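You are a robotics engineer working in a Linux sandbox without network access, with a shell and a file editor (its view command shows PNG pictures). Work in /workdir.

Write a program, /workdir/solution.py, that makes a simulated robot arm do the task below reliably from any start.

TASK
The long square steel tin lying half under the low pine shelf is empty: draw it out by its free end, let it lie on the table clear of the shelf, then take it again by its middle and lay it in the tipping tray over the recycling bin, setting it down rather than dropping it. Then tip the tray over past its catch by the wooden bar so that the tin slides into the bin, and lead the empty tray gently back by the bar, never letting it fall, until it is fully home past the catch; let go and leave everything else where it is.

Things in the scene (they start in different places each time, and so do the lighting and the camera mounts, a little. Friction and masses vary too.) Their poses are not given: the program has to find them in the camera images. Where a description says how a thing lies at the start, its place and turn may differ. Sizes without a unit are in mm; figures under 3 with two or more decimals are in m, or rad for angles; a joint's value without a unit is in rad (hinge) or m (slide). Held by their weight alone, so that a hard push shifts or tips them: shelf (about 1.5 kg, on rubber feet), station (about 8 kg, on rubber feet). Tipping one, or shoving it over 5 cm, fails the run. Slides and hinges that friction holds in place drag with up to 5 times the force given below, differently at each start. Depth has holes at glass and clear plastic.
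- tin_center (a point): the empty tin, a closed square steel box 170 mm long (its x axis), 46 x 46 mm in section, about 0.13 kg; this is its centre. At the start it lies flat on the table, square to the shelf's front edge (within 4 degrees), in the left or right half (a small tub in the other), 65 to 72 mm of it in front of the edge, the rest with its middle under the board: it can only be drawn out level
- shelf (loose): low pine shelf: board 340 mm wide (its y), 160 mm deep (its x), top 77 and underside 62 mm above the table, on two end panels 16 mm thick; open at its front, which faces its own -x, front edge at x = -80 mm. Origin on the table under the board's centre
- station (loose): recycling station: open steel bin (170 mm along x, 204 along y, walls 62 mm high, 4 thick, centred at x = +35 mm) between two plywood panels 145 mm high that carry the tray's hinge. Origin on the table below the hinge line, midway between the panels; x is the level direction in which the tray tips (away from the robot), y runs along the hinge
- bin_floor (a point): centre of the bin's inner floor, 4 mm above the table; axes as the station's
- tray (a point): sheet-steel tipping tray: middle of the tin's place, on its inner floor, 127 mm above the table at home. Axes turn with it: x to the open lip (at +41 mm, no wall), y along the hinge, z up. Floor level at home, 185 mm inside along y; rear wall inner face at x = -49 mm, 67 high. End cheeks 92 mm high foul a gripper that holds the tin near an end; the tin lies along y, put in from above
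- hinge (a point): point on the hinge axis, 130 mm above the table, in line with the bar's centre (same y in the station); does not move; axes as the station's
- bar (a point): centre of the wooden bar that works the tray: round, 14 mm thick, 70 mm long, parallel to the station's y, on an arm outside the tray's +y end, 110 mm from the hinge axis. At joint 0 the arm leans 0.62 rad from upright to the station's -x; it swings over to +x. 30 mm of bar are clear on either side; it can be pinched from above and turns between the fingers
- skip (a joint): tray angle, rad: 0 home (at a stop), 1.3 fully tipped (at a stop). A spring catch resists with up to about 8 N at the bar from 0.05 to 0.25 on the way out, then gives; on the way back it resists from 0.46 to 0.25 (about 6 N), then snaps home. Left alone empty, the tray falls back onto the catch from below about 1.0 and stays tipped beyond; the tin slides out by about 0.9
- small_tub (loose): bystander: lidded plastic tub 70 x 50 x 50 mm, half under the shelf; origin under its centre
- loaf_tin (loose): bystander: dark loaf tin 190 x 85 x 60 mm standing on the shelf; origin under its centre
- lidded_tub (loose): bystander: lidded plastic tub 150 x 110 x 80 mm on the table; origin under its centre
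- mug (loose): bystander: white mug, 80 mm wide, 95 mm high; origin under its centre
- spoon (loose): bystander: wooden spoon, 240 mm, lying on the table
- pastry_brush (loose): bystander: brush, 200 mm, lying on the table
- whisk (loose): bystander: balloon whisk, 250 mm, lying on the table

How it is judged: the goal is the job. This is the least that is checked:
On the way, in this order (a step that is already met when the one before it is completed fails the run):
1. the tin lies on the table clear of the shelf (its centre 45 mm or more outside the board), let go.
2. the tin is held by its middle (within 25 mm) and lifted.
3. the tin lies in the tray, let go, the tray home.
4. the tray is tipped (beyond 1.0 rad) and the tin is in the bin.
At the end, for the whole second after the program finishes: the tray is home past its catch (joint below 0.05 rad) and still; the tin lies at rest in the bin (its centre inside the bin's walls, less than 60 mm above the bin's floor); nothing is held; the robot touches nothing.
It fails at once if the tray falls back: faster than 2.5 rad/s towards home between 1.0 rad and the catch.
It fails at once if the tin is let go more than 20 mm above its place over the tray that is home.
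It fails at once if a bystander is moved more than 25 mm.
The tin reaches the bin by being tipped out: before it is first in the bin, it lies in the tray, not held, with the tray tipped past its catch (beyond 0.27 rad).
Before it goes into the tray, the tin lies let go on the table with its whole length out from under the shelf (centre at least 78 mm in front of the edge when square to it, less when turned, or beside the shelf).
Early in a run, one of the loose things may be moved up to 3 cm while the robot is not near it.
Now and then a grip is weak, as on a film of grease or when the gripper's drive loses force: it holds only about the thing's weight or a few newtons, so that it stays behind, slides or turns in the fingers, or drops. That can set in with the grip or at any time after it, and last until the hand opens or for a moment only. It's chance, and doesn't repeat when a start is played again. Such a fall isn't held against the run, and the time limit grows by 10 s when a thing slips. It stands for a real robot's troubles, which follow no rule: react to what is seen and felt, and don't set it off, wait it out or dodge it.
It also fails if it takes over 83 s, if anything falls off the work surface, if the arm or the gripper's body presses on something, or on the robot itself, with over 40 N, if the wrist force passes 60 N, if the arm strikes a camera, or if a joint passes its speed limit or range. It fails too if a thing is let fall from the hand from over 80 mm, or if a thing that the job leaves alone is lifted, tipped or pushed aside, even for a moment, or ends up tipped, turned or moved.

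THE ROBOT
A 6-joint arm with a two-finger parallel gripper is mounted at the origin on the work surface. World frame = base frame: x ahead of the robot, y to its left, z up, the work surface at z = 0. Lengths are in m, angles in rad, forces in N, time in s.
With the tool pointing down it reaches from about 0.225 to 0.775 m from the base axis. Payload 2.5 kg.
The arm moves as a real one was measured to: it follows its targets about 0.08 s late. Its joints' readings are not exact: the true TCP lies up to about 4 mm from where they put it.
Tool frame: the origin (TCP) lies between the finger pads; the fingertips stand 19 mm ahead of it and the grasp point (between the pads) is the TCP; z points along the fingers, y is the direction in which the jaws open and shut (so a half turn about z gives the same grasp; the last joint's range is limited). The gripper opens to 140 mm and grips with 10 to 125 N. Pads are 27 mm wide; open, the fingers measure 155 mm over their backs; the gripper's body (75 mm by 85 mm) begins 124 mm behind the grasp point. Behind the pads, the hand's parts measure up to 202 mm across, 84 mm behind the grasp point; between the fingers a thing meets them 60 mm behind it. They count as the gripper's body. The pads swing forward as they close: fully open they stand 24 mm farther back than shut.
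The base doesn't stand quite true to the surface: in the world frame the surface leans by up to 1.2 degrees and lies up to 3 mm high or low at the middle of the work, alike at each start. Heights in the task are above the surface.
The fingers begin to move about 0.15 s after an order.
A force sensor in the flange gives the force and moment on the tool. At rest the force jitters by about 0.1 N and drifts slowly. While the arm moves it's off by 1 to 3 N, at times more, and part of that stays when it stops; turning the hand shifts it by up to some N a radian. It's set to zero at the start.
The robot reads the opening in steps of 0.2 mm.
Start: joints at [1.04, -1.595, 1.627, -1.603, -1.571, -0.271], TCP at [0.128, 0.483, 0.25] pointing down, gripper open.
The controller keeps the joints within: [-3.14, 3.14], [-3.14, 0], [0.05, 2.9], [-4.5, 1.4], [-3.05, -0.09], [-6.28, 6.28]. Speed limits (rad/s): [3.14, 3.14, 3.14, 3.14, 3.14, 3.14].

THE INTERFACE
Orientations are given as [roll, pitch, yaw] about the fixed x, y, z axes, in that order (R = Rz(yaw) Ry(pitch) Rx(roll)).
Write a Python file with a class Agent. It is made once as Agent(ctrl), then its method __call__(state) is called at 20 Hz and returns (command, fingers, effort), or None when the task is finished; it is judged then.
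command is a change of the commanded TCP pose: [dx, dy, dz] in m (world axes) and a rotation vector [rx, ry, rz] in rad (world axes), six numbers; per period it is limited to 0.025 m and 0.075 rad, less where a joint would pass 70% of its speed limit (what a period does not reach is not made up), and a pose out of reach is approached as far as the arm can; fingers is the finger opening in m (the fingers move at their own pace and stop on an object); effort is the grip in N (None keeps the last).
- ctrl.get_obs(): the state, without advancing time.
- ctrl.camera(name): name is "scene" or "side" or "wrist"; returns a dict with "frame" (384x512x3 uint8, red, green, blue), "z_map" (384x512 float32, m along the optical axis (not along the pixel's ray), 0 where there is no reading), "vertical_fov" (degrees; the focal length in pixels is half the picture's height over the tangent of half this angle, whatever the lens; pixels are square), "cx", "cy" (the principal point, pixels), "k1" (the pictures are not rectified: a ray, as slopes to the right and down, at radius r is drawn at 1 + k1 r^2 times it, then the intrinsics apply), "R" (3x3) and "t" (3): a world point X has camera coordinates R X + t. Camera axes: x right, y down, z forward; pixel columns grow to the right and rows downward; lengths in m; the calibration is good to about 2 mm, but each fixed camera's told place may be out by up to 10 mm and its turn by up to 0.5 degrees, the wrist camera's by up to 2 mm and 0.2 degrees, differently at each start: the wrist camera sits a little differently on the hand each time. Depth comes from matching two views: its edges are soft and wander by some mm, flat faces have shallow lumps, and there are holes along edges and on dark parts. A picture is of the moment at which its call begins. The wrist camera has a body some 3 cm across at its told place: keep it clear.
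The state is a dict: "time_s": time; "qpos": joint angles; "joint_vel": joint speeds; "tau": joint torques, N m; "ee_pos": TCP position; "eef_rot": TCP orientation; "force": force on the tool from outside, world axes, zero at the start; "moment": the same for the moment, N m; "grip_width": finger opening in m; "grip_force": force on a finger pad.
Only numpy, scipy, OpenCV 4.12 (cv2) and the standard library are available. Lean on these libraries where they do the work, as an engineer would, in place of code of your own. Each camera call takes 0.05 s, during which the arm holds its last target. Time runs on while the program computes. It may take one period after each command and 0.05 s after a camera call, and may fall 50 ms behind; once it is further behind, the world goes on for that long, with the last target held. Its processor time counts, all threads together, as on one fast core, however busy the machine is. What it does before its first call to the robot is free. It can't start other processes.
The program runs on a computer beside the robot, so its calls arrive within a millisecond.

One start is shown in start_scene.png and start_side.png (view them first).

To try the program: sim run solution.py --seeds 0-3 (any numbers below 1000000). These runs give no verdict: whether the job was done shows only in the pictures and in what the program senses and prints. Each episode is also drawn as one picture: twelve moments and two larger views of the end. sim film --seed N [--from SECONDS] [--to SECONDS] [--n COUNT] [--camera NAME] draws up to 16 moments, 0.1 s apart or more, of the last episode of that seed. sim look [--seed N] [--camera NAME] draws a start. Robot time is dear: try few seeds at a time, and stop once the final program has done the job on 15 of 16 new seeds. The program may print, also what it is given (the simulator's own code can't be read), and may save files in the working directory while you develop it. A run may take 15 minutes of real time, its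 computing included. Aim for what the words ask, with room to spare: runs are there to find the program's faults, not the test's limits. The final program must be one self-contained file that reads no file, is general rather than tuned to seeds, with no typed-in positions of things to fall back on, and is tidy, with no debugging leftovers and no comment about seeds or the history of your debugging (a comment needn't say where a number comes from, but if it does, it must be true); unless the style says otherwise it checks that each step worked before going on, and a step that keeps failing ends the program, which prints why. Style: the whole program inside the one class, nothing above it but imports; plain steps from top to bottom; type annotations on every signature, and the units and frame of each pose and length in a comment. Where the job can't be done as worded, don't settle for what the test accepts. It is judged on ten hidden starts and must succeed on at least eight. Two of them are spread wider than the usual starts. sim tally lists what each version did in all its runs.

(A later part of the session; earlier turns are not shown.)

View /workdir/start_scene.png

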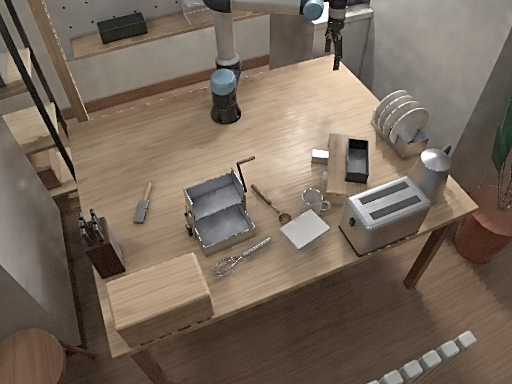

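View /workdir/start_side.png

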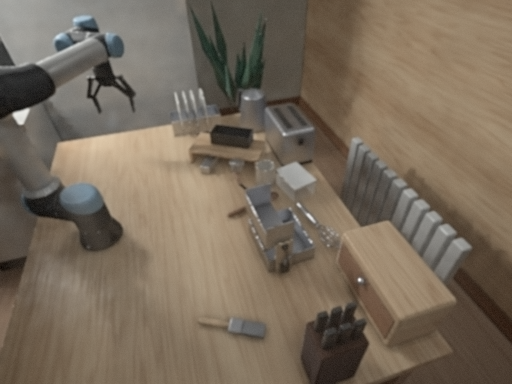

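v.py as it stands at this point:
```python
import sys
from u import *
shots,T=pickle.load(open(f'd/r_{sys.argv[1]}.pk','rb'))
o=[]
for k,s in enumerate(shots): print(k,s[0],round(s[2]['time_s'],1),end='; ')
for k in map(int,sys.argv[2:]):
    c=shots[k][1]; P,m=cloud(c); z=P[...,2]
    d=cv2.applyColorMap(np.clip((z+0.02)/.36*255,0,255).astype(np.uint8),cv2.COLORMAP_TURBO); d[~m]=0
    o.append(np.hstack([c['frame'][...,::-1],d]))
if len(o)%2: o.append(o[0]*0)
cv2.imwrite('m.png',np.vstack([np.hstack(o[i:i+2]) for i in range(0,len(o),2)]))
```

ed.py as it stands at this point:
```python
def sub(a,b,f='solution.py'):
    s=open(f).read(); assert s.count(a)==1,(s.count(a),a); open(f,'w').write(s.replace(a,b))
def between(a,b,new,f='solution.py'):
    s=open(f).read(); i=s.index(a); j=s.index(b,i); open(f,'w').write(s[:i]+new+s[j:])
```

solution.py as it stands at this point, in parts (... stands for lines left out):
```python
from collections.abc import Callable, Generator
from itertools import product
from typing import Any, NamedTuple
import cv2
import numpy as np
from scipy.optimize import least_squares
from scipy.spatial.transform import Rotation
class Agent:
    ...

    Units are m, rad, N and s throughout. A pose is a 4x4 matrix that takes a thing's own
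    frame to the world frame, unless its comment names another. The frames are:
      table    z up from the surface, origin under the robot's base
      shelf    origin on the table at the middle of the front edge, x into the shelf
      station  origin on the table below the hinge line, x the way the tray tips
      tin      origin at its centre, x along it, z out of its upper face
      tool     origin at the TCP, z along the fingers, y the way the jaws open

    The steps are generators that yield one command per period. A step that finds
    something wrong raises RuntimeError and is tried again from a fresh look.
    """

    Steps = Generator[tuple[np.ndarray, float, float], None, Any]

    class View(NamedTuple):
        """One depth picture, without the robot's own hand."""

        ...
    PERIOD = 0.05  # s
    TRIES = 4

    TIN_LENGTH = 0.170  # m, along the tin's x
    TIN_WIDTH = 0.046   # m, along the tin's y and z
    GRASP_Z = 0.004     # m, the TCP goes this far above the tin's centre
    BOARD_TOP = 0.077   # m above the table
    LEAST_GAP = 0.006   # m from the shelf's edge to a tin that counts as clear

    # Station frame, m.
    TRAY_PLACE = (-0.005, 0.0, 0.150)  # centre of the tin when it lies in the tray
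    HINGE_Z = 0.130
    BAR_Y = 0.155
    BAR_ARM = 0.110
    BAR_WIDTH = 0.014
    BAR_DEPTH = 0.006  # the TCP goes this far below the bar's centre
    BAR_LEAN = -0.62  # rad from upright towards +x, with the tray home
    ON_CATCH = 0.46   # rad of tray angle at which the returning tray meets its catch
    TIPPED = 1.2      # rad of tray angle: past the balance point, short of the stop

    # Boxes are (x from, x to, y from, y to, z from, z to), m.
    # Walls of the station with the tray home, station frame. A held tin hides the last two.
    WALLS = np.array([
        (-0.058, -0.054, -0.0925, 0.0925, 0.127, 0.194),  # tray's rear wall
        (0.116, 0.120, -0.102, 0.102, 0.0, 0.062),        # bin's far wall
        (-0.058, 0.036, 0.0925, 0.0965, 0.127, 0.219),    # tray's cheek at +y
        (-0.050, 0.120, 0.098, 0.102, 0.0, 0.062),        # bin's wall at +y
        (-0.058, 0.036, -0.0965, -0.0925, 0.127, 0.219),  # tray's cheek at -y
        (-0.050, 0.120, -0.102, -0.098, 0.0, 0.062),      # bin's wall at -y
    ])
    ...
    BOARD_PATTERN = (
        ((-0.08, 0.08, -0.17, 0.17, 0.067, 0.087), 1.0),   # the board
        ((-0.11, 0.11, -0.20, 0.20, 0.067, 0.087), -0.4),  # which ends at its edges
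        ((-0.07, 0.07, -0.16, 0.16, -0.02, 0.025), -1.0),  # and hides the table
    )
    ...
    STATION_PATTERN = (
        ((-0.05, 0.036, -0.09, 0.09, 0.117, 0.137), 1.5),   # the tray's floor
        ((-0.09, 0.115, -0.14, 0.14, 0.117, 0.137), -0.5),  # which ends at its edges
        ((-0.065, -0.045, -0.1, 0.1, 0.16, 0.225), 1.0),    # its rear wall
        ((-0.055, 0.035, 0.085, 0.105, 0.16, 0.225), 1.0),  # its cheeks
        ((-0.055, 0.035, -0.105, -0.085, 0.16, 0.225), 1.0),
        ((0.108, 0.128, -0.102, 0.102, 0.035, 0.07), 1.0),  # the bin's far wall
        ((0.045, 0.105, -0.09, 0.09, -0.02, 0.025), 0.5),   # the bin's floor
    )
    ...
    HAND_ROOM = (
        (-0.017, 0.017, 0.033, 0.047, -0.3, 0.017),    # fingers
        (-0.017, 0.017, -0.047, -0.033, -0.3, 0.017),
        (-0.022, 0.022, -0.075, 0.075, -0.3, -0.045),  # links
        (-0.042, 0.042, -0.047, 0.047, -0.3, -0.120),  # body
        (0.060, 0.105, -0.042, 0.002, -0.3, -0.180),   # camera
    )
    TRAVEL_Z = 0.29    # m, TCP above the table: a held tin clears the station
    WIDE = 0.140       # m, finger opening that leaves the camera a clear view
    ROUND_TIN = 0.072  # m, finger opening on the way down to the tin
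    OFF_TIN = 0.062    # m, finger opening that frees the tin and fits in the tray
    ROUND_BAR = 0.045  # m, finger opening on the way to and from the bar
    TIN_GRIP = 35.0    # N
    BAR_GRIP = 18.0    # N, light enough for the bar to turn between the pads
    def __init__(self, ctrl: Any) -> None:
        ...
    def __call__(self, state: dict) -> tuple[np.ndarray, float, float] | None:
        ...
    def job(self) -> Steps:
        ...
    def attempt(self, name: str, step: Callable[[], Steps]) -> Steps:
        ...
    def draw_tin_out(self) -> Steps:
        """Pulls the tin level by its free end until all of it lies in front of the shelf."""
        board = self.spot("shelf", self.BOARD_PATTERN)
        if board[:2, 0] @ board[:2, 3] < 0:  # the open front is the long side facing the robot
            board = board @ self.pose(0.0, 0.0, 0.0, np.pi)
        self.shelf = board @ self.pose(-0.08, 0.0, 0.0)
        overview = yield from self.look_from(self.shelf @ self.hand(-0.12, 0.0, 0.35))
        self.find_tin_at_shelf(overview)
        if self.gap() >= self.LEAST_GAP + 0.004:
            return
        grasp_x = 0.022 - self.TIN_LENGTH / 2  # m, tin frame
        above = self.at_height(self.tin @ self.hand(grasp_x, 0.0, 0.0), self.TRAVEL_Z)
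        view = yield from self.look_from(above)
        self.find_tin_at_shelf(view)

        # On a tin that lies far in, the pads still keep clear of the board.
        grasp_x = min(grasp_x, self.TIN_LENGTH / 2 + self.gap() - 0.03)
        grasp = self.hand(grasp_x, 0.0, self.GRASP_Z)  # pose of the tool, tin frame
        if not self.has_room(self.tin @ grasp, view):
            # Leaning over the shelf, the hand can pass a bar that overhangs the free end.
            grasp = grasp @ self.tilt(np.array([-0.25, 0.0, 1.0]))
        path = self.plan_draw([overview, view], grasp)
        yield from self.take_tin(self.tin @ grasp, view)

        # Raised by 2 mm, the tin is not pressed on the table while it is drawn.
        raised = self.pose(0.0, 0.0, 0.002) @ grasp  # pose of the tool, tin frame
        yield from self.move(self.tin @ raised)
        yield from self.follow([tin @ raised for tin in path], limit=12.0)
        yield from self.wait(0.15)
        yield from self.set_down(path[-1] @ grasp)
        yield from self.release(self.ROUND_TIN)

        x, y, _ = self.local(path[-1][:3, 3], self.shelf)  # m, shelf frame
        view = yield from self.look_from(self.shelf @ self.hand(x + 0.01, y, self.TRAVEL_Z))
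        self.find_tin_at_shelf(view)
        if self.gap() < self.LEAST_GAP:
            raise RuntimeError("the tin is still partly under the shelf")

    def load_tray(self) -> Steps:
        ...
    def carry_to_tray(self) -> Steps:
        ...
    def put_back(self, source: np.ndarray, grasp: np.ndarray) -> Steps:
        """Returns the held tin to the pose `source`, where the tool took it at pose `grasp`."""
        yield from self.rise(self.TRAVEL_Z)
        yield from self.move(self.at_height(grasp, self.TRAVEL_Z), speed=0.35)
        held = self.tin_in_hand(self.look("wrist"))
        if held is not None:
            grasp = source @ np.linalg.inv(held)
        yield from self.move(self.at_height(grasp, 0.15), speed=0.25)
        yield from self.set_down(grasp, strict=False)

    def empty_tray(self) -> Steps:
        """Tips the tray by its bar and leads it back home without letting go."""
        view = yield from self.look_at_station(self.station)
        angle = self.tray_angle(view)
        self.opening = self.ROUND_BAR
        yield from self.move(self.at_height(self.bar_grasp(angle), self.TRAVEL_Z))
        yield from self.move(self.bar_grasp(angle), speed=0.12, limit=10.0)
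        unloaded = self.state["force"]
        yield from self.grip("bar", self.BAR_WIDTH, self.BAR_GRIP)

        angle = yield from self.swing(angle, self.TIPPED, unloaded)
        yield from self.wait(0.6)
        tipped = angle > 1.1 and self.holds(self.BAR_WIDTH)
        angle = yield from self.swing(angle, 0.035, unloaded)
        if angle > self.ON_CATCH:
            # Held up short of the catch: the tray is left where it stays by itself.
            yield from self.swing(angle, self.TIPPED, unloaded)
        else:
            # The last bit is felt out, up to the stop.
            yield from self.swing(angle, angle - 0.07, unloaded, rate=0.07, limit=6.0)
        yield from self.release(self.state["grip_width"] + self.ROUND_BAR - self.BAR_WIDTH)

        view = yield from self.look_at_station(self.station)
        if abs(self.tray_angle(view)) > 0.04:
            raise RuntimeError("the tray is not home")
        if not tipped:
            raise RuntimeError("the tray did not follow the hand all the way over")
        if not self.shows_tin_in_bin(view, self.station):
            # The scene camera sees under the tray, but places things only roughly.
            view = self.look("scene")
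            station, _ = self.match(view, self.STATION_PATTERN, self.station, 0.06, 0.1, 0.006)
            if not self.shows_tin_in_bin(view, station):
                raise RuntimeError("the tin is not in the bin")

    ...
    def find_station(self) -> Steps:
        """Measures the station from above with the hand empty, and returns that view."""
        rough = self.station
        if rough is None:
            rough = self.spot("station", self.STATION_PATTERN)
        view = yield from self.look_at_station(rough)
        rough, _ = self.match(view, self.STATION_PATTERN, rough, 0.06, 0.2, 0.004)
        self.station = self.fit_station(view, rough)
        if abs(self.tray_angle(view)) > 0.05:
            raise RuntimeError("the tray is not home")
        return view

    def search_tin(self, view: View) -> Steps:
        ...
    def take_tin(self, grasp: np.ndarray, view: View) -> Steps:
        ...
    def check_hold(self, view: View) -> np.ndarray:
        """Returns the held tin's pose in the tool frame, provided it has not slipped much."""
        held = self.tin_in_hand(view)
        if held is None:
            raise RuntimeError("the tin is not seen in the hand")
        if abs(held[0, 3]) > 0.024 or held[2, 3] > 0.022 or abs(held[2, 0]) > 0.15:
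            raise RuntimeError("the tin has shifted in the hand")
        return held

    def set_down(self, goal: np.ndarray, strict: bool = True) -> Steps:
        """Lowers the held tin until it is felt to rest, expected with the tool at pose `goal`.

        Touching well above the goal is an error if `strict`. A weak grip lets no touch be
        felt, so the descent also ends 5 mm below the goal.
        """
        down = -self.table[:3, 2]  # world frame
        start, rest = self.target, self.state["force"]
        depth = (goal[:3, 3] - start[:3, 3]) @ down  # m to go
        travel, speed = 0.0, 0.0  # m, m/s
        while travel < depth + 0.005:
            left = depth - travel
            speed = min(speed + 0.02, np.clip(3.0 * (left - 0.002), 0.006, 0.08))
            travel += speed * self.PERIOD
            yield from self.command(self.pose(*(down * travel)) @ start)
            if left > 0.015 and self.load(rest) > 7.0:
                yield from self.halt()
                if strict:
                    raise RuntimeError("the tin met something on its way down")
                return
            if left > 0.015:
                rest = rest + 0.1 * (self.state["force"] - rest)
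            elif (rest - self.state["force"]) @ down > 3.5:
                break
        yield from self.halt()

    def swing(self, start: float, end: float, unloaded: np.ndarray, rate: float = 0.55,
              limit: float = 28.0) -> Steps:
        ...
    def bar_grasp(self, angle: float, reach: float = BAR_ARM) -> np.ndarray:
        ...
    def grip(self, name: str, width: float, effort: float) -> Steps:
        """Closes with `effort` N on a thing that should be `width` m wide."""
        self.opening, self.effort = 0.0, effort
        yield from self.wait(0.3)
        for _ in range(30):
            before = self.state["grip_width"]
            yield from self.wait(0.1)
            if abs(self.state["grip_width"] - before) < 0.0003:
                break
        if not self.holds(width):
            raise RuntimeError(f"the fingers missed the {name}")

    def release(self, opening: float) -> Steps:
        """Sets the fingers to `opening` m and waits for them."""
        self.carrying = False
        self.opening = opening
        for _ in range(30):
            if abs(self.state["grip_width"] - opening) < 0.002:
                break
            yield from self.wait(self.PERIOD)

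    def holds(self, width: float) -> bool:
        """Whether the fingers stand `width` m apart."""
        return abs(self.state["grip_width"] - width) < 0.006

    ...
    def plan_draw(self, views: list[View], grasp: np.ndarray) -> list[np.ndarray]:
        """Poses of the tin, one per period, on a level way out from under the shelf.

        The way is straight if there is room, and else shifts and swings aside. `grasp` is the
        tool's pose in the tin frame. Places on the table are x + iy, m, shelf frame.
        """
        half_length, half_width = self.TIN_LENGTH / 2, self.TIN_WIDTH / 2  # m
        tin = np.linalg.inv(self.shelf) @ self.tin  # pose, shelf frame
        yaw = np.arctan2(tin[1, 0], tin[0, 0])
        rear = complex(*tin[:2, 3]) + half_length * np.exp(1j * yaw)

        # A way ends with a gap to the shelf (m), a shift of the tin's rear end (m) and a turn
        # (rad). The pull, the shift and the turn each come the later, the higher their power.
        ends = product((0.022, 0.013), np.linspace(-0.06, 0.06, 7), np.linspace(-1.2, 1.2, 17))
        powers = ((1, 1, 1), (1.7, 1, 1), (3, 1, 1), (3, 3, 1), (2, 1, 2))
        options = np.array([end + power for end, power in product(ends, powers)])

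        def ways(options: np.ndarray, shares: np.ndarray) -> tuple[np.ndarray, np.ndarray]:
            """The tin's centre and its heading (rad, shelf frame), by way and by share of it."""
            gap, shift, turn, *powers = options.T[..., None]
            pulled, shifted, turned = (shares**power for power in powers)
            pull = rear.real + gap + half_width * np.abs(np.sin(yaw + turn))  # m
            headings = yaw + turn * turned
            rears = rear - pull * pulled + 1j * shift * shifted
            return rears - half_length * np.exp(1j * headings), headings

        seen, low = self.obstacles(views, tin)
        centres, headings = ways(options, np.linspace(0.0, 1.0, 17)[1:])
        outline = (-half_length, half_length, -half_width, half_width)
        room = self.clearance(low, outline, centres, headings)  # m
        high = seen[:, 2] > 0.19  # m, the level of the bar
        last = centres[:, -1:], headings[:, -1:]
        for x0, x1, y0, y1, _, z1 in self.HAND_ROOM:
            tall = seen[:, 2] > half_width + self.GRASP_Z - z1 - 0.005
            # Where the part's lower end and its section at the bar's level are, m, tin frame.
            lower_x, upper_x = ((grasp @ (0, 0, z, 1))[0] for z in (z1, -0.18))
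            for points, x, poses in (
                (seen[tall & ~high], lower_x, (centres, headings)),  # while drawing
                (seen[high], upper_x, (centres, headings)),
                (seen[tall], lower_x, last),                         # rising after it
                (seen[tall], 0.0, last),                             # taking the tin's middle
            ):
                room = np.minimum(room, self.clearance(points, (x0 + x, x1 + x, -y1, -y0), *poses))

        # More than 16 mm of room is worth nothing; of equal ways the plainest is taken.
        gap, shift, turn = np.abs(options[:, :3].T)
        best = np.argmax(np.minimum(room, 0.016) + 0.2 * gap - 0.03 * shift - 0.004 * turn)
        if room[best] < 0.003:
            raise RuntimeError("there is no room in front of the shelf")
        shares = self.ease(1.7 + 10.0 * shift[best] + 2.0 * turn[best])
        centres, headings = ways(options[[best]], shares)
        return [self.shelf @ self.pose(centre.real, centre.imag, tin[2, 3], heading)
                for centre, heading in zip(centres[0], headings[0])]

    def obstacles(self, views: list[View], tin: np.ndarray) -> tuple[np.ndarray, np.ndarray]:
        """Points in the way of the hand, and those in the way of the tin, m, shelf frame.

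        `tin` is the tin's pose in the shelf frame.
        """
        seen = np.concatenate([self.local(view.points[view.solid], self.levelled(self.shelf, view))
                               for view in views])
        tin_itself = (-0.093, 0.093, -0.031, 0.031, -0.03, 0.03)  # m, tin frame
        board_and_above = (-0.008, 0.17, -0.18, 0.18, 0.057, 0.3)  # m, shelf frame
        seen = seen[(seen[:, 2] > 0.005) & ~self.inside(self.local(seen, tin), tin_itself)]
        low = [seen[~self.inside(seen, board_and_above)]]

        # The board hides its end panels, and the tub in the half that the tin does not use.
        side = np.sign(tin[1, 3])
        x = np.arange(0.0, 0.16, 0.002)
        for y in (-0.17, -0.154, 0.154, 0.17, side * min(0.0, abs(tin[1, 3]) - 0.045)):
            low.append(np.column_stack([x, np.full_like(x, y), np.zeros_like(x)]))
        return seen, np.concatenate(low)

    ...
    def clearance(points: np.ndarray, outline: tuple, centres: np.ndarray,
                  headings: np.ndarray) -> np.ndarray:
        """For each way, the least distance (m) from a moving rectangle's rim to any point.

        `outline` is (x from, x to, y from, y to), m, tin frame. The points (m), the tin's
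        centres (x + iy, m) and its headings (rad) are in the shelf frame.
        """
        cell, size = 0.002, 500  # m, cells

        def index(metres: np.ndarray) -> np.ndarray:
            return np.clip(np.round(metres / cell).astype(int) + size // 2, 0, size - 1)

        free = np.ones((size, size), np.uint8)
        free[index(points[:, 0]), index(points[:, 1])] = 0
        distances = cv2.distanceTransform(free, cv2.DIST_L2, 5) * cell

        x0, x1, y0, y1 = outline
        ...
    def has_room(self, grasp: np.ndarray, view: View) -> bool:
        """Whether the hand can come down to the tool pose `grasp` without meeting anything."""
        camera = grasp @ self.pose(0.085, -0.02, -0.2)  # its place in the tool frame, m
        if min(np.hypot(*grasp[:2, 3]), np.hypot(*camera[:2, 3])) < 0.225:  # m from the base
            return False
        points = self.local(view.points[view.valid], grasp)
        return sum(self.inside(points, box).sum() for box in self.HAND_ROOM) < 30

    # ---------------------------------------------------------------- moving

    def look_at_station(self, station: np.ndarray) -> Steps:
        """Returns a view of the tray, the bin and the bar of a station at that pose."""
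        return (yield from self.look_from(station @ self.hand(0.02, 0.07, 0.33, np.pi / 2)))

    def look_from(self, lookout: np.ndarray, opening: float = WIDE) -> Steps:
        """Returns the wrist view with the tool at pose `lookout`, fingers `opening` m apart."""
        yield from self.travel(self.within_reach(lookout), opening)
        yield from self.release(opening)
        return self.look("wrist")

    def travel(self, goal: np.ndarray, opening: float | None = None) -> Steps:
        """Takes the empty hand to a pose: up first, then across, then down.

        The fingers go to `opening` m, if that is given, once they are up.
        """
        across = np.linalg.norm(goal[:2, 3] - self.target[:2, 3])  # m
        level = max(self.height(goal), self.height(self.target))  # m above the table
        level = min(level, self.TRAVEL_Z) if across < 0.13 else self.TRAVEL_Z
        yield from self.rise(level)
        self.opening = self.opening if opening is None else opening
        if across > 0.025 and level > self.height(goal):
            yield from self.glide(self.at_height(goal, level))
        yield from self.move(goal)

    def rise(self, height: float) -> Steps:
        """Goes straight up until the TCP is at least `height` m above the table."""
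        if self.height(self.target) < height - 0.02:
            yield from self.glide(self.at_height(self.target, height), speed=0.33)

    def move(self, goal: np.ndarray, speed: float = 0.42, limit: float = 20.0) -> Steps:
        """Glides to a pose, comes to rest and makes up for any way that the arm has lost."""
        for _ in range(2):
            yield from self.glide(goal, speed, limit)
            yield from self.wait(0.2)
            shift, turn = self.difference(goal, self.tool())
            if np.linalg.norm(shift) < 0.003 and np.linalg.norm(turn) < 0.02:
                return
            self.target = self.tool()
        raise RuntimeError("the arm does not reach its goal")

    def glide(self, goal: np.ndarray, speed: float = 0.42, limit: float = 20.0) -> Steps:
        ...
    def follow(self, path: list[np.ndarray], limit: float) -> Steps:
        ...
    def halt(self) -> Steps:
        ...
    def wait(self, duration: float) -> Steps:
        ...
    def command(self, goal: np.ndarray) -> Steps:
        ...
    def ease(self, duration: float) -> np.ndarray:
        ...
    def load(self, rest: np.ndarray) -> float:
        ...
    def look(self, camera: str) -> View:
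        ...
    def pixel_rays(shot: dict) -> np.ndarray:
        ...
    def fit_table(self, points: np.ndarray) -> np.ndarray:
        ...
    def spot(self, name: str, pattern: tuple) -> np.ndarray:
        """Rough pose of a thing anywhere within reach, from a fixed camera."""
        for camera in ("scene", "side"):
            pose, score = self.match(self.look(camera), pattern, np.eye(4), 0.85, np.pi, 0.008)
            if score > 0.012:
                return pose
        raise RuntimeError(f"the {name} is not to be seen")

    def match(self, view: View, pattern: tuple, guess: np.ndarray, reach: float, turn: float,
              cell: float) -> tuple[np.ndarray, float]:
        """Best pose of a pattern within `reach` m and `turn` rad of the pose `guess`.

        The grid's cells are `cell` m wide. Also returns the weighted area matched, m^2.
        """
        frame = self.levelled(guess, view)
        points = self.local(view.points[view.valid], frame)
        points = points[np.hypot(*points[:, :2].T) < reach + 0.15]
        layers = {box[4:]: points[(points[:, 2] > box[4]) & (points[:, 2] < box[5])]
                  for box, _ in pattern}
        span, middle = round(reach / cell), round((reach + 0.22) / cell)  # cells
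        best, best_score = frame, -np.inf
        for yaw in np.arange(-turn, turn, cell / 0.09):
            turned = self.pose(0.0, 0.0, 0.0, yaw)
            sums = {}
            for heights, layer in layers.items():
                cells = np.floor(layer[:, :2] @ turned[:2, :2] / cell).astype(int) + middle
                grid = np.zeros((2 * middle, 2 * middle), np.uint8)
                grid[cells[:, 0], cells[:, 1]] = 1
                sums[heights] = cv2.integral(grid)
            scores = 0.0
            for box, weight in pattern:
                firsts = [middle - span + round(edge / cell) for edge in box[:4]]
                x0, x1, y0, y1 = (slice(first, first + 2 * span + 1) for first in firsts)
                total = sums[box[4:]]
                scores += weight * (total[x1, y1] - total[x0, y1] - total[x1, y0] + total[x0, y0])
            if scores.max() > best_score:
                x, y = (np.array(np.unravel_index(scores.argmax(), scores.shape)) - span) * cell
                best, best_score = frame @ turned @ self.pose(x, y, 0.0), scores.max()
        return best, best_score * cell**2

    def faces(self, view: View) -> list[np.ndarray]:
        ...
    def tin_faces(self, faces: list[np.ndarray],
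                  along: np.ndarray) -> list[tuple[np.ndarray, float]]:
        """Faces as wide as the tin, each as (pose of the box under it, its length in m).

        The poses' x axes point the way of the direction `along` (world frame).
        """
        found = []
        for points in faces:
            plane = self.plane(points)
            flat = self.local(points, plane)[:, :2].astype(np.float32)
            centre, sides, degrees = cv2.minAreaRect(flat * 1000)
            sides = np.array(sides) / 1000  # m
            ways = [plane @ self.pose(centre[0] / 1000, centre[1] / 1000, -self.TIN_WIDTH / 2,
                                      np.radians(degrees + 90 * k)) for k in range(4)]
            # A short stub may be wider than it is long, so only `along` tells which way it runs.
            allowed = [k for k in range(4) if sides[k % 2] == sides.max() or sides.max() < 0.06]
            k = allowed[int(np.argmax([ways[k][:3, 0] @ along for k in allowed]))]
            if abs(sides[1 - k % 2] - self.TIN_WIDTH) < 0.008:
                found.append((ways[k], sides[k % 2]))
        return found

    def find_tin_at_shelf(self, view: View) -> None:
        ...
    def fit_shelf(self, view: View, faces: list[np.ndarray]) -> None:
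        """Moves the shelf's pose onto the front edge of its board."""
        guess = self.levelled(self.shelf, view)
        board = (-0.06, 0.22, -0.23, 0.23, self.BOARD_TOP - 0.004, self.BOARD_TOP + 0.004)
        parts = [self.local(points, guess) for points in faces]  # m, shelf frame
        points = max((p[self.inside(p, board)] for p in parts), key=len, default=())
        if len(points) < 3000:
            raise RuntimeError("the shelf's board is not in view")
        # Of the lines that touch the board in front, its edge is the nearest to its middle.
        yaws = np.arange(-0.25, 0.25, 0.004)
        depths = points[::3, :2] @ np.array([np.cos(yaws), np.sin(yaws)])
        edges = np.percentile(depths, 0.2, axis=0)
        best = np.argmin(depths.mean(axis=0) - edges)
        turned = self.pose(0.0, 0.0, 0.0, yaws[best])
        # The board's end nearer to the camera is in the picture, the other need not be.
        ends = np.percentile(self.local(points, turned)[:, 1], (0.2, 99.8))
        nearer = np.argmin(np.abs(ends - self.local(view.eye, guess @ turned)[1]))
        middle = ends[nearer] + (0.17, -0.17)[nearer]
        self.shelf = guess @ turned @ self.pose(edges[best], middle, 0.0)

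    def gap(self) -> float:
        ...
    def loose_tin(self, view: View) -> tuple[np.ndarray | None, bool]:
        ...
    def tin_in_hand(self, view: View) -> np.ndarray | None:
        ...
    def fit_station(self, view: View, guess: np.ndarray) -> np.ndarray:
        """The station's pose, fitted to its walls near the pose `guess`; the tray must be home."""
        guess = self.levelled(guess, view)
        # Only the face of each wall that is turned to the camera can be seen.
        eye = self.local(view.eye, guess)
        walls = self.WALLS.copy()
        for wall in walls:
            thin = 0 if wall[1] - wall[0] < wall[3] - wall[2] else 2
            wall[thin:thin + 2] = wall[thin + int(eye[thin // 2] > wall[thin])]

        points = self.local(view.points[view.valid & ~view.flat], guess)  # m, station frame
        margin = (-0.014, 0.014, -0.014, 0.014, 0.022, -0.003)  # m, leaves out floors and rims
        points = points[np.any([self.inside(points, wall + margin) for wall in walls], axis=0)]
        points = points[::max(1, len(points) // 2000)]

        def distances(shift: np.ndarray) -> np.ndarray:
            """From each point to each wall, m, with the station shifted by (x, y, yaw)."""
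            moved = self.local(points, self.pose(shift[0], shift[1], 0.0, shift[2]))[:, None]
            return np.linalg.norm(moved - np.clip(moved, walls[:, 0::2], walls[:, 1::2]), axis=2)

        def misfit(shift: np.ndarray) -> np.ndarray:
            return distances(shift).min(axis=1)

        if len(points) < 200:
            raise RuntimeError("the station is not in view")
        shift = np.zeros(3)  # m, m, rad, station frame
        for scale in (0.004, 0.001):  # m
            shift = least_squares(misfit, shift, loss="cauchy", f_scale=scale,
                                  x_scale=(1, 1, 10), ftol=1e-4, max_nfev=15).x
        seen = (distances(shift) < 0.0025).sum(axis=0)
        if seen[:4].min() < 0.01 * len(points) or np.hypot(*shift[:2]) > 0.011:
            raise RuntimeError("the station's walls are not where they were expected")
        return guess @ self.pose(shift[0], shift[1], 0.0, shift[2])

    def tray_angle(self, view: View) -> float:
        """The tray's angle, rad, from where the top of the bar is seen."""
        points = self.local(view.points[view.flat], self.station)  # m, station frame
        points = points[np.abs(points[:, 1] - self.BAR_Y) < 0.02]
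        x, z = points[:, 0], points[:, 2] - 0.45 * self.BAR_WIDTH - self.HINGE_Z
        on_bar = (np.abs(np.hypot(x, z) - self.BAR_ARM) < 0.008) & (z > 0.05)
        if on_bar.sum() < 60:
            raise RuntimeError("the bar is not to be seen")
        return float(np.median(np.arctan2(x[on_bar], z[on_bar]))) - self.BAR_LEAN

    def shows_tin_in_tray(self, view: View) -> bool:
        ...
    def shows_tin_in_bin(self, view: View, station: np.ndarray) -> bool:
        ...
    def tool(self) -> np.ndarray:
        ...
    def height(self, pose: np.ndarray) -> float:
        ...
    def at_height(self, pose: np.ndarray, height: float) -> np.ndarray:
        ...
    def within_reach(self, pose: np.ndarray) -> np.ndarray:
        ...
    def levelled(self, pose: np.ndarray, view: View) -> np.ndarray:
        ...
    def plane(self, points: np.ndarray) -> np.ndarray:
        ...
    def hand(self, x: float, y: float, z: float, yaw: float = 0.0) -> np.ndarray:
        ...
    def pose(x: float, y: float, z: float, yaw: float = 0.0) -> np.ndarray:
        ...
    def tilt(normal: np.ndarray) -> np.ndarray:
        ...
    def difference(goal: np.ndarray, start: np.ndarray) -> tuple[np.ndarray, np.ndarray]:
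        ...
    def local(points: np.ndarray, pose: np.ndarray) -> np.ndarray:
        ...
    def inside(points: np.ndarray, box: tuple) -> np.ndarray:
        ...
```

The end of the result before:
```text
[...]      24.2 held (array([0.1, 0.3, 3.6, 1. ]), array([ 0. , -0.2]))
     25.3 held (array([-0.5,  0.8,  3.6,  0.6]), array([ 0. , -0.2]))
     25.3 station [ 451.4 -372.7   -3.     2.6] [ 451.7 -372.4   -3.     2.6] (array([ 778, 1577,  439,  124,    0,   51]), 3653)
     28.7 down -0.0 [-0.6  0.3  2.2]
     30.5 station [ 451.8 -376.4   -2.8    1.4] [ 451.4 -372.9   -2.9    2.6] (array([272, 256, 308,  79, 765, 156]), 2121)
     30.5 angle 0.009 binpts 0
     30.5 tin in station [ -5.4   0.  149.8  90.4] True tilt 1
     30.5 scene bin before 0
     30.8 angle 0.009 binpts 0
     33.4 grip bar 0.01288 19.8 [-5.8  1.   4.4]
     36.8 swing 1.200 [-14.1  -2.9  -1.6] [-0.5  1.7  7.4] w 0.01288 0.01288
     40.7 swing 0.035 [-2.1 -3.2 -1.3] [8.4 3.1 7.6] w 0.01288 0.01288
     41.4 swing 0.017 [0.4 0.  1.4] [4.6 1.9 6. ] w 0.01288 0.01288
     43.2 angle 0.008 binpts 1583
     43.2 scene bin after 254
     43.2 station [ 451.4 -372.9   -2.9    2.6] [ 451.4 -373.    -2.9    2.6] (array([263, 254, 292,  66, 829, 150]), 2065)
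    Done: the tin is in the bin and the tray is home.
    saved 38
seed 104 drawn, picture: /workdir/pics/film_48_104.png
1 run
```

```bash
cd /workdir; sim film --seed 118 --from 5 --to 12.5 --n 8 --camera side; python3 -c "
import pickle,numpy as np
for k in (37,38,16,15,13):
  s,T=pickle.load(open(f'd/r_{k}.pk','rb')); m=(T[:,0]<26)&(T[:,0]>1); F=T[m,7:10]
  print(k, np.abs(F).max(0).round(1), max(np.linalg.norm(F[20:]-F[:-20],axis=1)).round(1))
"; python3 v.py 38 12 >/dev/null
```

View /workdir/pics/film_47_118.png

View /workdir/pics/film_48_104.png

```text
picture: /workdir/pics/part_5_118.png
37 [2.5 2.5 9.6] 11.6
38 [3.3 2.6 5.7] 7.3
16 [3.7 4.1 5.8] 7.8
15 [ 3.5  3.  10.2] 12.3
13 [5.2 2.6 9.9] 12.0
```

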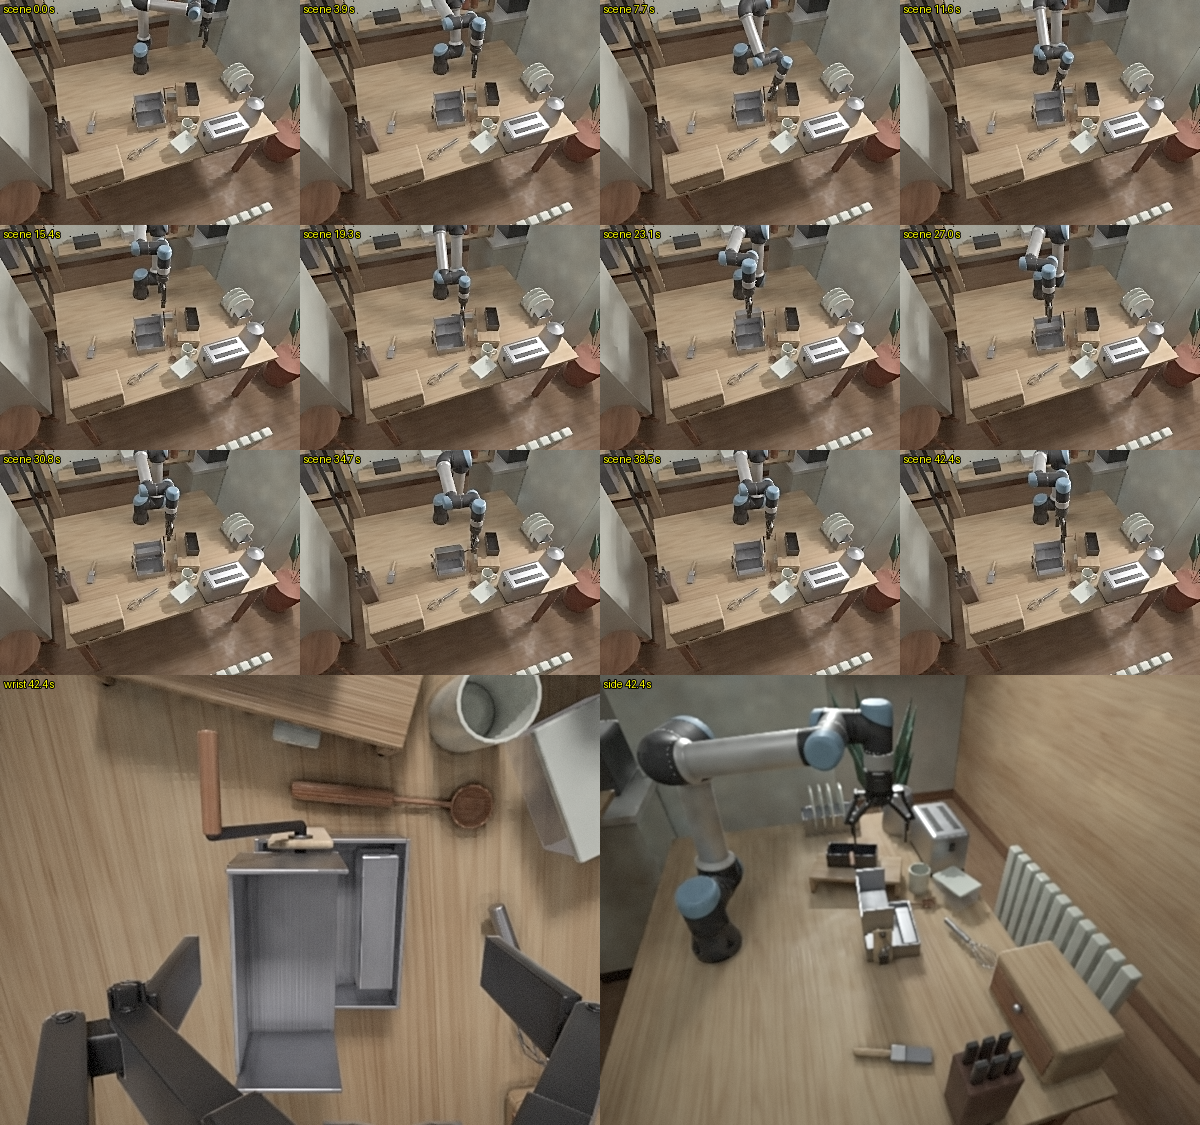

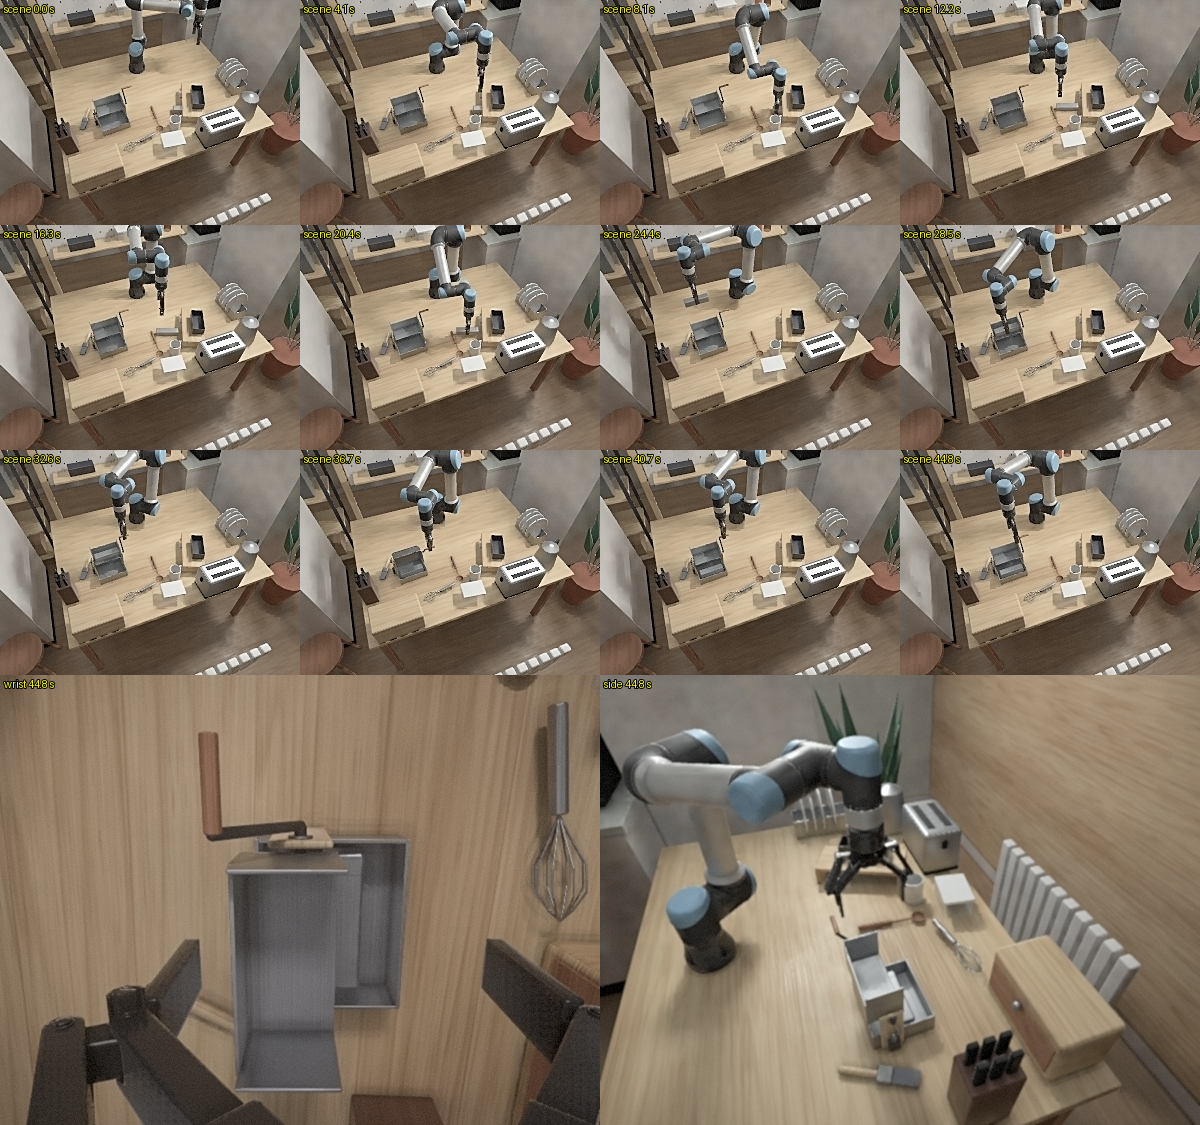

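```bash
cd /workdir; python3 - <<'E'
from ed import *
sub('''      tool     origin at the TCP, z along the fingers, y the way the jaws open

''','''      tool     origin at the TCP, z along the fingers, y the way the jaws open
    In `thing @ self.pose(x, y, z)` and `thing @ self.hand(x, y, z)` the lengths are in m in
    that thing's frame. Heights are above the table, forces are in the world frame.

''')
between('    # Station frame, m.','    # Boxes are','''    TRAY_PLACE = (-0.005, 0.0, 0.150)  # m, station frame: centre of the tin in the tray
    HINGE_Z = 0.130    # m, station frame
    BAR_Y = 0.155      # m, station frame
    BAR_ARM = 0.110    # m from the hinge axis to the bar
    BAR_WIDTH = 0.014  # m
    BAR_DEPTH = 0.006  # m, the TCP goes this far below the bar's centre
    BAR_LEAN = -0.62   # rad from upright towards the station's +x, with the tray home
    ON_CATCH = 0.46    # rad of tray angle at which the returning tray meets its catch
    TIPPED = 1.2       # rad of tray angle: past the balance point, short of the stop

''')
sub('''        if self.gap() >= self.LEAST_GAP + 0.004:
            return
''','''        if self.gap() >= self.LEAST_GAP + 0.004:  # m; an earlier try has drawn it out
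            return
''')
sub("        # On a tin that lies far in, the pads still keep clear of the board.","        # On a tin that lies far in, the TCP still keeps 30 mm from the board.")
sub('''        if abs(held[0, 3]) > 0.024 or held[2, 3] > 0.022 or abs(held[2, 0]) > 0.15:
''','''        along, sunk, pitch = held[0, 3], held[2, 3], held[2, 0]  # m, m, rad, tool frame
        if abs(along) > 0.024 or sunk > 0.022 or abs(pitch) > 0.15:
''')
sub("            left = depth - travel\n","            left = depth - travel  # m\n")
sub("        if abs(self.tray_angle(view)) > 0.04:\n","        if abs(self.tray_angle(view)) > 0.04:  # rad\n")
sub("        if abs(self.tray_angle(view)) > 0.05:\n","        if abs(self.tray_angle(view)) > 0.05:  # rad\n")
sub("        angle = self.tray_angle(view)\n","        angle = self.tray_angle(view)  # rad\n")
sub("if abs(self.state[\"grip_width\"] - before) < 0.0003:","if abs(self.state[\"grip_width\"] - before) < 0.0003:  # m")
sub("if abs(self.state[\"grip_width\"] - opening) < 0.002:","if abs(self.state[\"grip_width\"] - opening) < 0.002:  # m")
sub("return abs(self.state[\"grip_width\"] - width) < 0.006","return abs(self.state[\"grip_width\"] - width) < 0.006  # m")
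sub("np.linalg.norm(turn) < 0.02:","np.linalg.norm(turn) < 0.02:  # m, rad")
sub("            if score > 0.012:","            if score > 0.012:  # m^2")
sub("        board = (-0.06, 0.22, -0.23, 0.23, self.BOARD_TOP - 0.004, self.BOARD_TOP + 0.004)\n","        # Where the board can be, m, shelf frame.\n        board = (-0.06, 0.22, -0.23, 0.23, self.BOARD_TOP - 0.004, self.BOARD_TOP + 0.004)\n")
sub("        yaws = np.arange(-0.25, 0.25, 0.004)\n","        yaws = np.arange(-0.25, 0.25, 0.004)  # rad, shelf frame\n")
sub("            flat = self.local(points, plane)[:, :2].astype(np.float32)\n            centre, sides, degrees = cv2.minAreaRect(flat * 1000)\n","            flat = self.local(points, plane)[:, :2].astype(np.float32)  # m, in the face's plane\n            centre, sides, degrees = cv2.minAreaRect(flat * 1000)  # mm, mm, degrees\n")
sub("        x = np.arange(0.0, 0.16, 0.002)\n","        x = np.arange(0.0, 0.16, 0.002)  # m, shelf frame\n")
sub("        x, z = points[:, 0], points[:, 2] - 0.45 * self.BAR_WIDTH - self.HINGE_Z\n","        # From the hinge axis to the bar's centre line under each point, m, station frame.\n        x, z = points[:, 0], points[:, 2] - 0.45 * self.BAR_WIDTH - self.HINGE_Z\n")
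sub("        outline = (-half_length, half_length, -half_width, half_width)\n","        outline = (-half_length, half_length, -half_width, half_width)  # m, tin frame\n")
sub("        high = seen[:, 2] > 0.19  # m, the level of the bar","        high = seen[:, 2] > 0.19  # m above the table, the level of the bar")
sub('''        def index(metres: np.ndarray) -> np.ndarray:
''','''        def index(metres: np.ndarray) -> np.ndarray:
            """The grid's rows or columns at these x or y, m, shelf frame."""
''')
sub('''        def misfit(shift: np.ndarray) -> np.ndarray:
''','''        def misfit(shift: np.ndarray) -> np.ndarray:
            """From each point to the nearest wall, m."""
''')
sub("        points = self.local(view.points[view.valid], grasp)\n","        points = self.local(view.points[view.valid], grasp)  # m, tool frame\n")
sub("        points = self.local(view.points[view.valid], frame)\n","        points = self.local(view.points[view.valid], frame)  # m, frame of the guess\n")
sub("        eye = self.local(view.eye, guess)\n","        eye = self.local(view.eye, guess)  # m, station frame\n")
sub('''    def travel(self, goal: np.ndarray, opening: float | None = None) -> Steps:
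        """Takes the empty hand to a pose: up first, then across, then down.

        The fingers go to `opening` m, if that is given, once they are up.
        """
        across = np.linalg.norm(goal[:2, 3] - self.target[:2, 3])  # m
        level = max(self.height(goal), self.height(self.target))  # m above the table
        level = min(level, self.TRAVEL_Z) if across < 0.13 else self.TRAVEL_Z
        yield from self.rise(level)
        self.opening = self.opening if opening is None else opening
        if across > 0.025 and level > self.height(goal):
            yield from self.glide(self.at_height(goal, level))
        yield from self.move(goal)

''','')
between('    def look_from(','    def move(','''    def look_from(self, lookout: np.ndarray) -> Steps:
        """Returns the wrist view from the tool pose `lookout`, at travel height or above."""
        yield from self.rise()
        self.opening = self.WIDE
        yield from self.move(self.within_reach(lookout))
        yield from self.release(self.WIDE)
        return self.look("wrist")

    def rise(self) -> Steps:
        """Goes straight up to travel height, unless the tool is there or above."""
        if self.height(self.target) < self.TRAVEL_Z - 0.02:  # m
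            yield from self.glide(self.at_height(self.target, self.TRAVEL_Z), speed=0.33)

''')
sub("        yield from self.rise(self.TRAVEL_Z)\n","        yield from self.rise()\n")
E
awk 'length>100{print FILENAME": "FNR}' solution.py; grep -n "debug\|seed\|travel(" solution.py; python3 - <<'E'
import ast
t=ast.parse(open('/workdir/solution.py').read())
print([type(n).__name__ for n in t.body])
src=open('/workdir/solution.py').read()
for n in ast.walk(t):
    if isinstance(n,ast.FunctionDef):
        if n.returns is None or any(a.annotation is None and a.arg!='self' for a in n.args.args): print('unannotated',n.name)
        if src.count(n.name)<2: print('unused',n.name)
E
sim run solution.py --seeds 200-215 | grep -v printed | cut -c1-170
```

```text
['ImportFrom', 'ImportFrom', 'ImportFrom', 'Import', 'Import', 'ImportFrom', 'ImportFrom', 'ClassDef']
unused __init__
unused __call__
seed 200: ran (43.3 s, 1.95 s of it while the program computed)
  peaks (forces smoothed over 0.04 s; joint_speed as a share of its limit): {'wrist_N': 13.3, 'joint_speed': 0.39}
    Done: the tin is in the bin and the tray is home.
seed 201: ran (45.93 s, 1.63 s of it while the program computed)
  peaks (forces smoothed over 0.04 s; joint_speed as a share of its limit): {'wrist_N': 13.75, 'joint_speed': 0.39}
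    Done: the tin is in the bin and the tray is home.
seed 202: ran (43.66 s, 1.51 s of it while the program computed)
  peaks (forces smoothed over 0.04 s; joint_speed as a share of its limit): {'wrist_N': 13.9, 'joint_speed': 0.44}
    Done: the tin is in the bin and the tray is home.
seed 203: ran (43.29 s, 1.64 s of it while the program computed)
  peaks (forces smoothed over 0.04 s; joint_speed as a share of its limit): {'wrist_N': 13.07, 'joint_speed': 0.53}
    Done: the tin is in the bin and the tray is home.
seed 204: ran (45.59 s, 0.59 s of it while the program computed)
  peaks (forces smoothed over 0.04 s; joint_speed as a share of its limit): {'wrist_N': 14.04, 'joint_speed': 0.52}
    Done: the tin is in the bin and the tray is home.
seed 205: ran (44.09 s, 0.89 s of it while the program computed)
  peaks (forces smoothed over 0.04 s; joint_speed as a share of its limit): {'wrist_N': 14.43, 'joint_speed': 0.49}
    Done: the tin is in the bin and the tray is home.
seed 206: ran (44.43 s, 0.82 s of it while the program computed)
  peaks (forces smoothed over 0.04 s; joint_speed as a share of its limit): {'wrist_N': 13.7, 'joint_speed': 0.37}
    Done: the tin is in the bin and the tray is home.
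seed 207: ran (53.66 s, 0.76 s of it while the program computed)
  peaks (forces smoothed over 0.04 s; joint_speed as a share of its limit): {'wrist_N': 14.17, 'joint_speed': 0.46}
    20.3 s, trying to lay the tin in the tray: the tin has slipped from the fingers
    Done: the tin is in the bin and the tray is home.
seed 208: ran (42.33 s, 0.47 s of it while the program computed)
  peaks (forces smoothed over 0.04 s; joint_speed as a share of its limit): {'wrist_N': 12.37, 'joint_speed': 0.32}
    Done: the tin is in the bin and the tray is home.
seed 209: ran (50.02 s, 0.57 s of it while the program computed)
  peaks (forces smoothed over 0.04 s; joint_speed as a share of its limit): {'wrist_N': 14.16, 'joint_speed': 0.35}
    18.9 s, trying to lay the tin in the tray: the tin has slipped from the fingers
    Done: the tin is in the bin and the tray is home.
seed 210: ran (44.96 s, 1.06 s of it while the program computed)
  peaks (forces smoothed over 0.04 s; joint_speed as a share of its limit): {'wrist_N': 13.41, 'joint_speed': 0.4}
    Done: the tin is in the bin and the tray is home.
seed 211: ran (43.62 s, 0.82 s of it while the program computed)
  peaks (forces smoothed over 0.04 s; joint_speed as a share of its limit): {'wrist_N': 13.24, 'joint_speed': 0.43}
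    Done: the tin is in the bin and the tray is home.
seed 212: ran (43.39 s, 0.54 s of it while the program computed)
  peaks (forces smoothed over 0.04 s; joint_speed as a share of its limit): {'wrist_N': 14.44, 'joint_speed': 0.4}
    Done: the tin is in the bin and the tray is home.
seed 213: ran (44.91 s, 1.16 s of it while the program computed)
  peaks (forces smoothed over 0.04 s; joint_speed as a share of its limit): {'wrist_N': 13.29, 'joint_speed': 0.42}
    Done: the tin is in the bin and the tray is home.
seed 214: ran (43.74 s, 0.74 s of it while the program computed)
  peaks (forces smoothed over 0.04 s; joint_speed as a share of its limit): {'wrist_N': 12.88, 'joint_speed': 0.39}
    Done: the tin is in the bin and the tray is home.
seed 215: ran (42.63 s, 0.78 s of it while the program computed)
  peaks (forces smoothed over 0.04 s; joint_speed as a share of its limit): {'wrist_N': 13.66, 'joint_speed': 0.41}
    Done: the tin is in the bin and the tray is home.
seed 200 drawn, picture: /workdir/pics/film_64_200.png
seed 201 drawn, picture: /workdir/pics/film_64_201.png
seed 202 drawn, picture: /workdir/pics/film_64_202.png
seed 203 drawn, picture: /workdir/pics/film_64_203.png
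seed 204 drawn, picture: /workdir/pics/film_64_204.png
seed 205 drawn, picture: /workdir/pics/film_64_205.png
seed 206 drawn, picture: /workdir/pics/film_64_206.png
seed 207 drawn, picture: /workdir/pics/film_64_207.png
seed 208 drawn, picture: /workdir/pics/film_64_208.png
seed 209 drawn, picture: /workdir/pics/film_64_209.png
seed 210 drawn, picture: /workdir/pics/film_64_210.png
seed 211 drawn, picture: /workdir/pics/film_64_211.png
seed 212 drawn, picture: /workdir/pics/film_64_212.png
seed 213 drawn, picture: /workdir/pics/film_64_213.png
seed 214 drawn, picture: /workdir/pics/film_64_214.png
seed 215 drawn, picture: /workdir/pics/film_64_215.png
16 run
```

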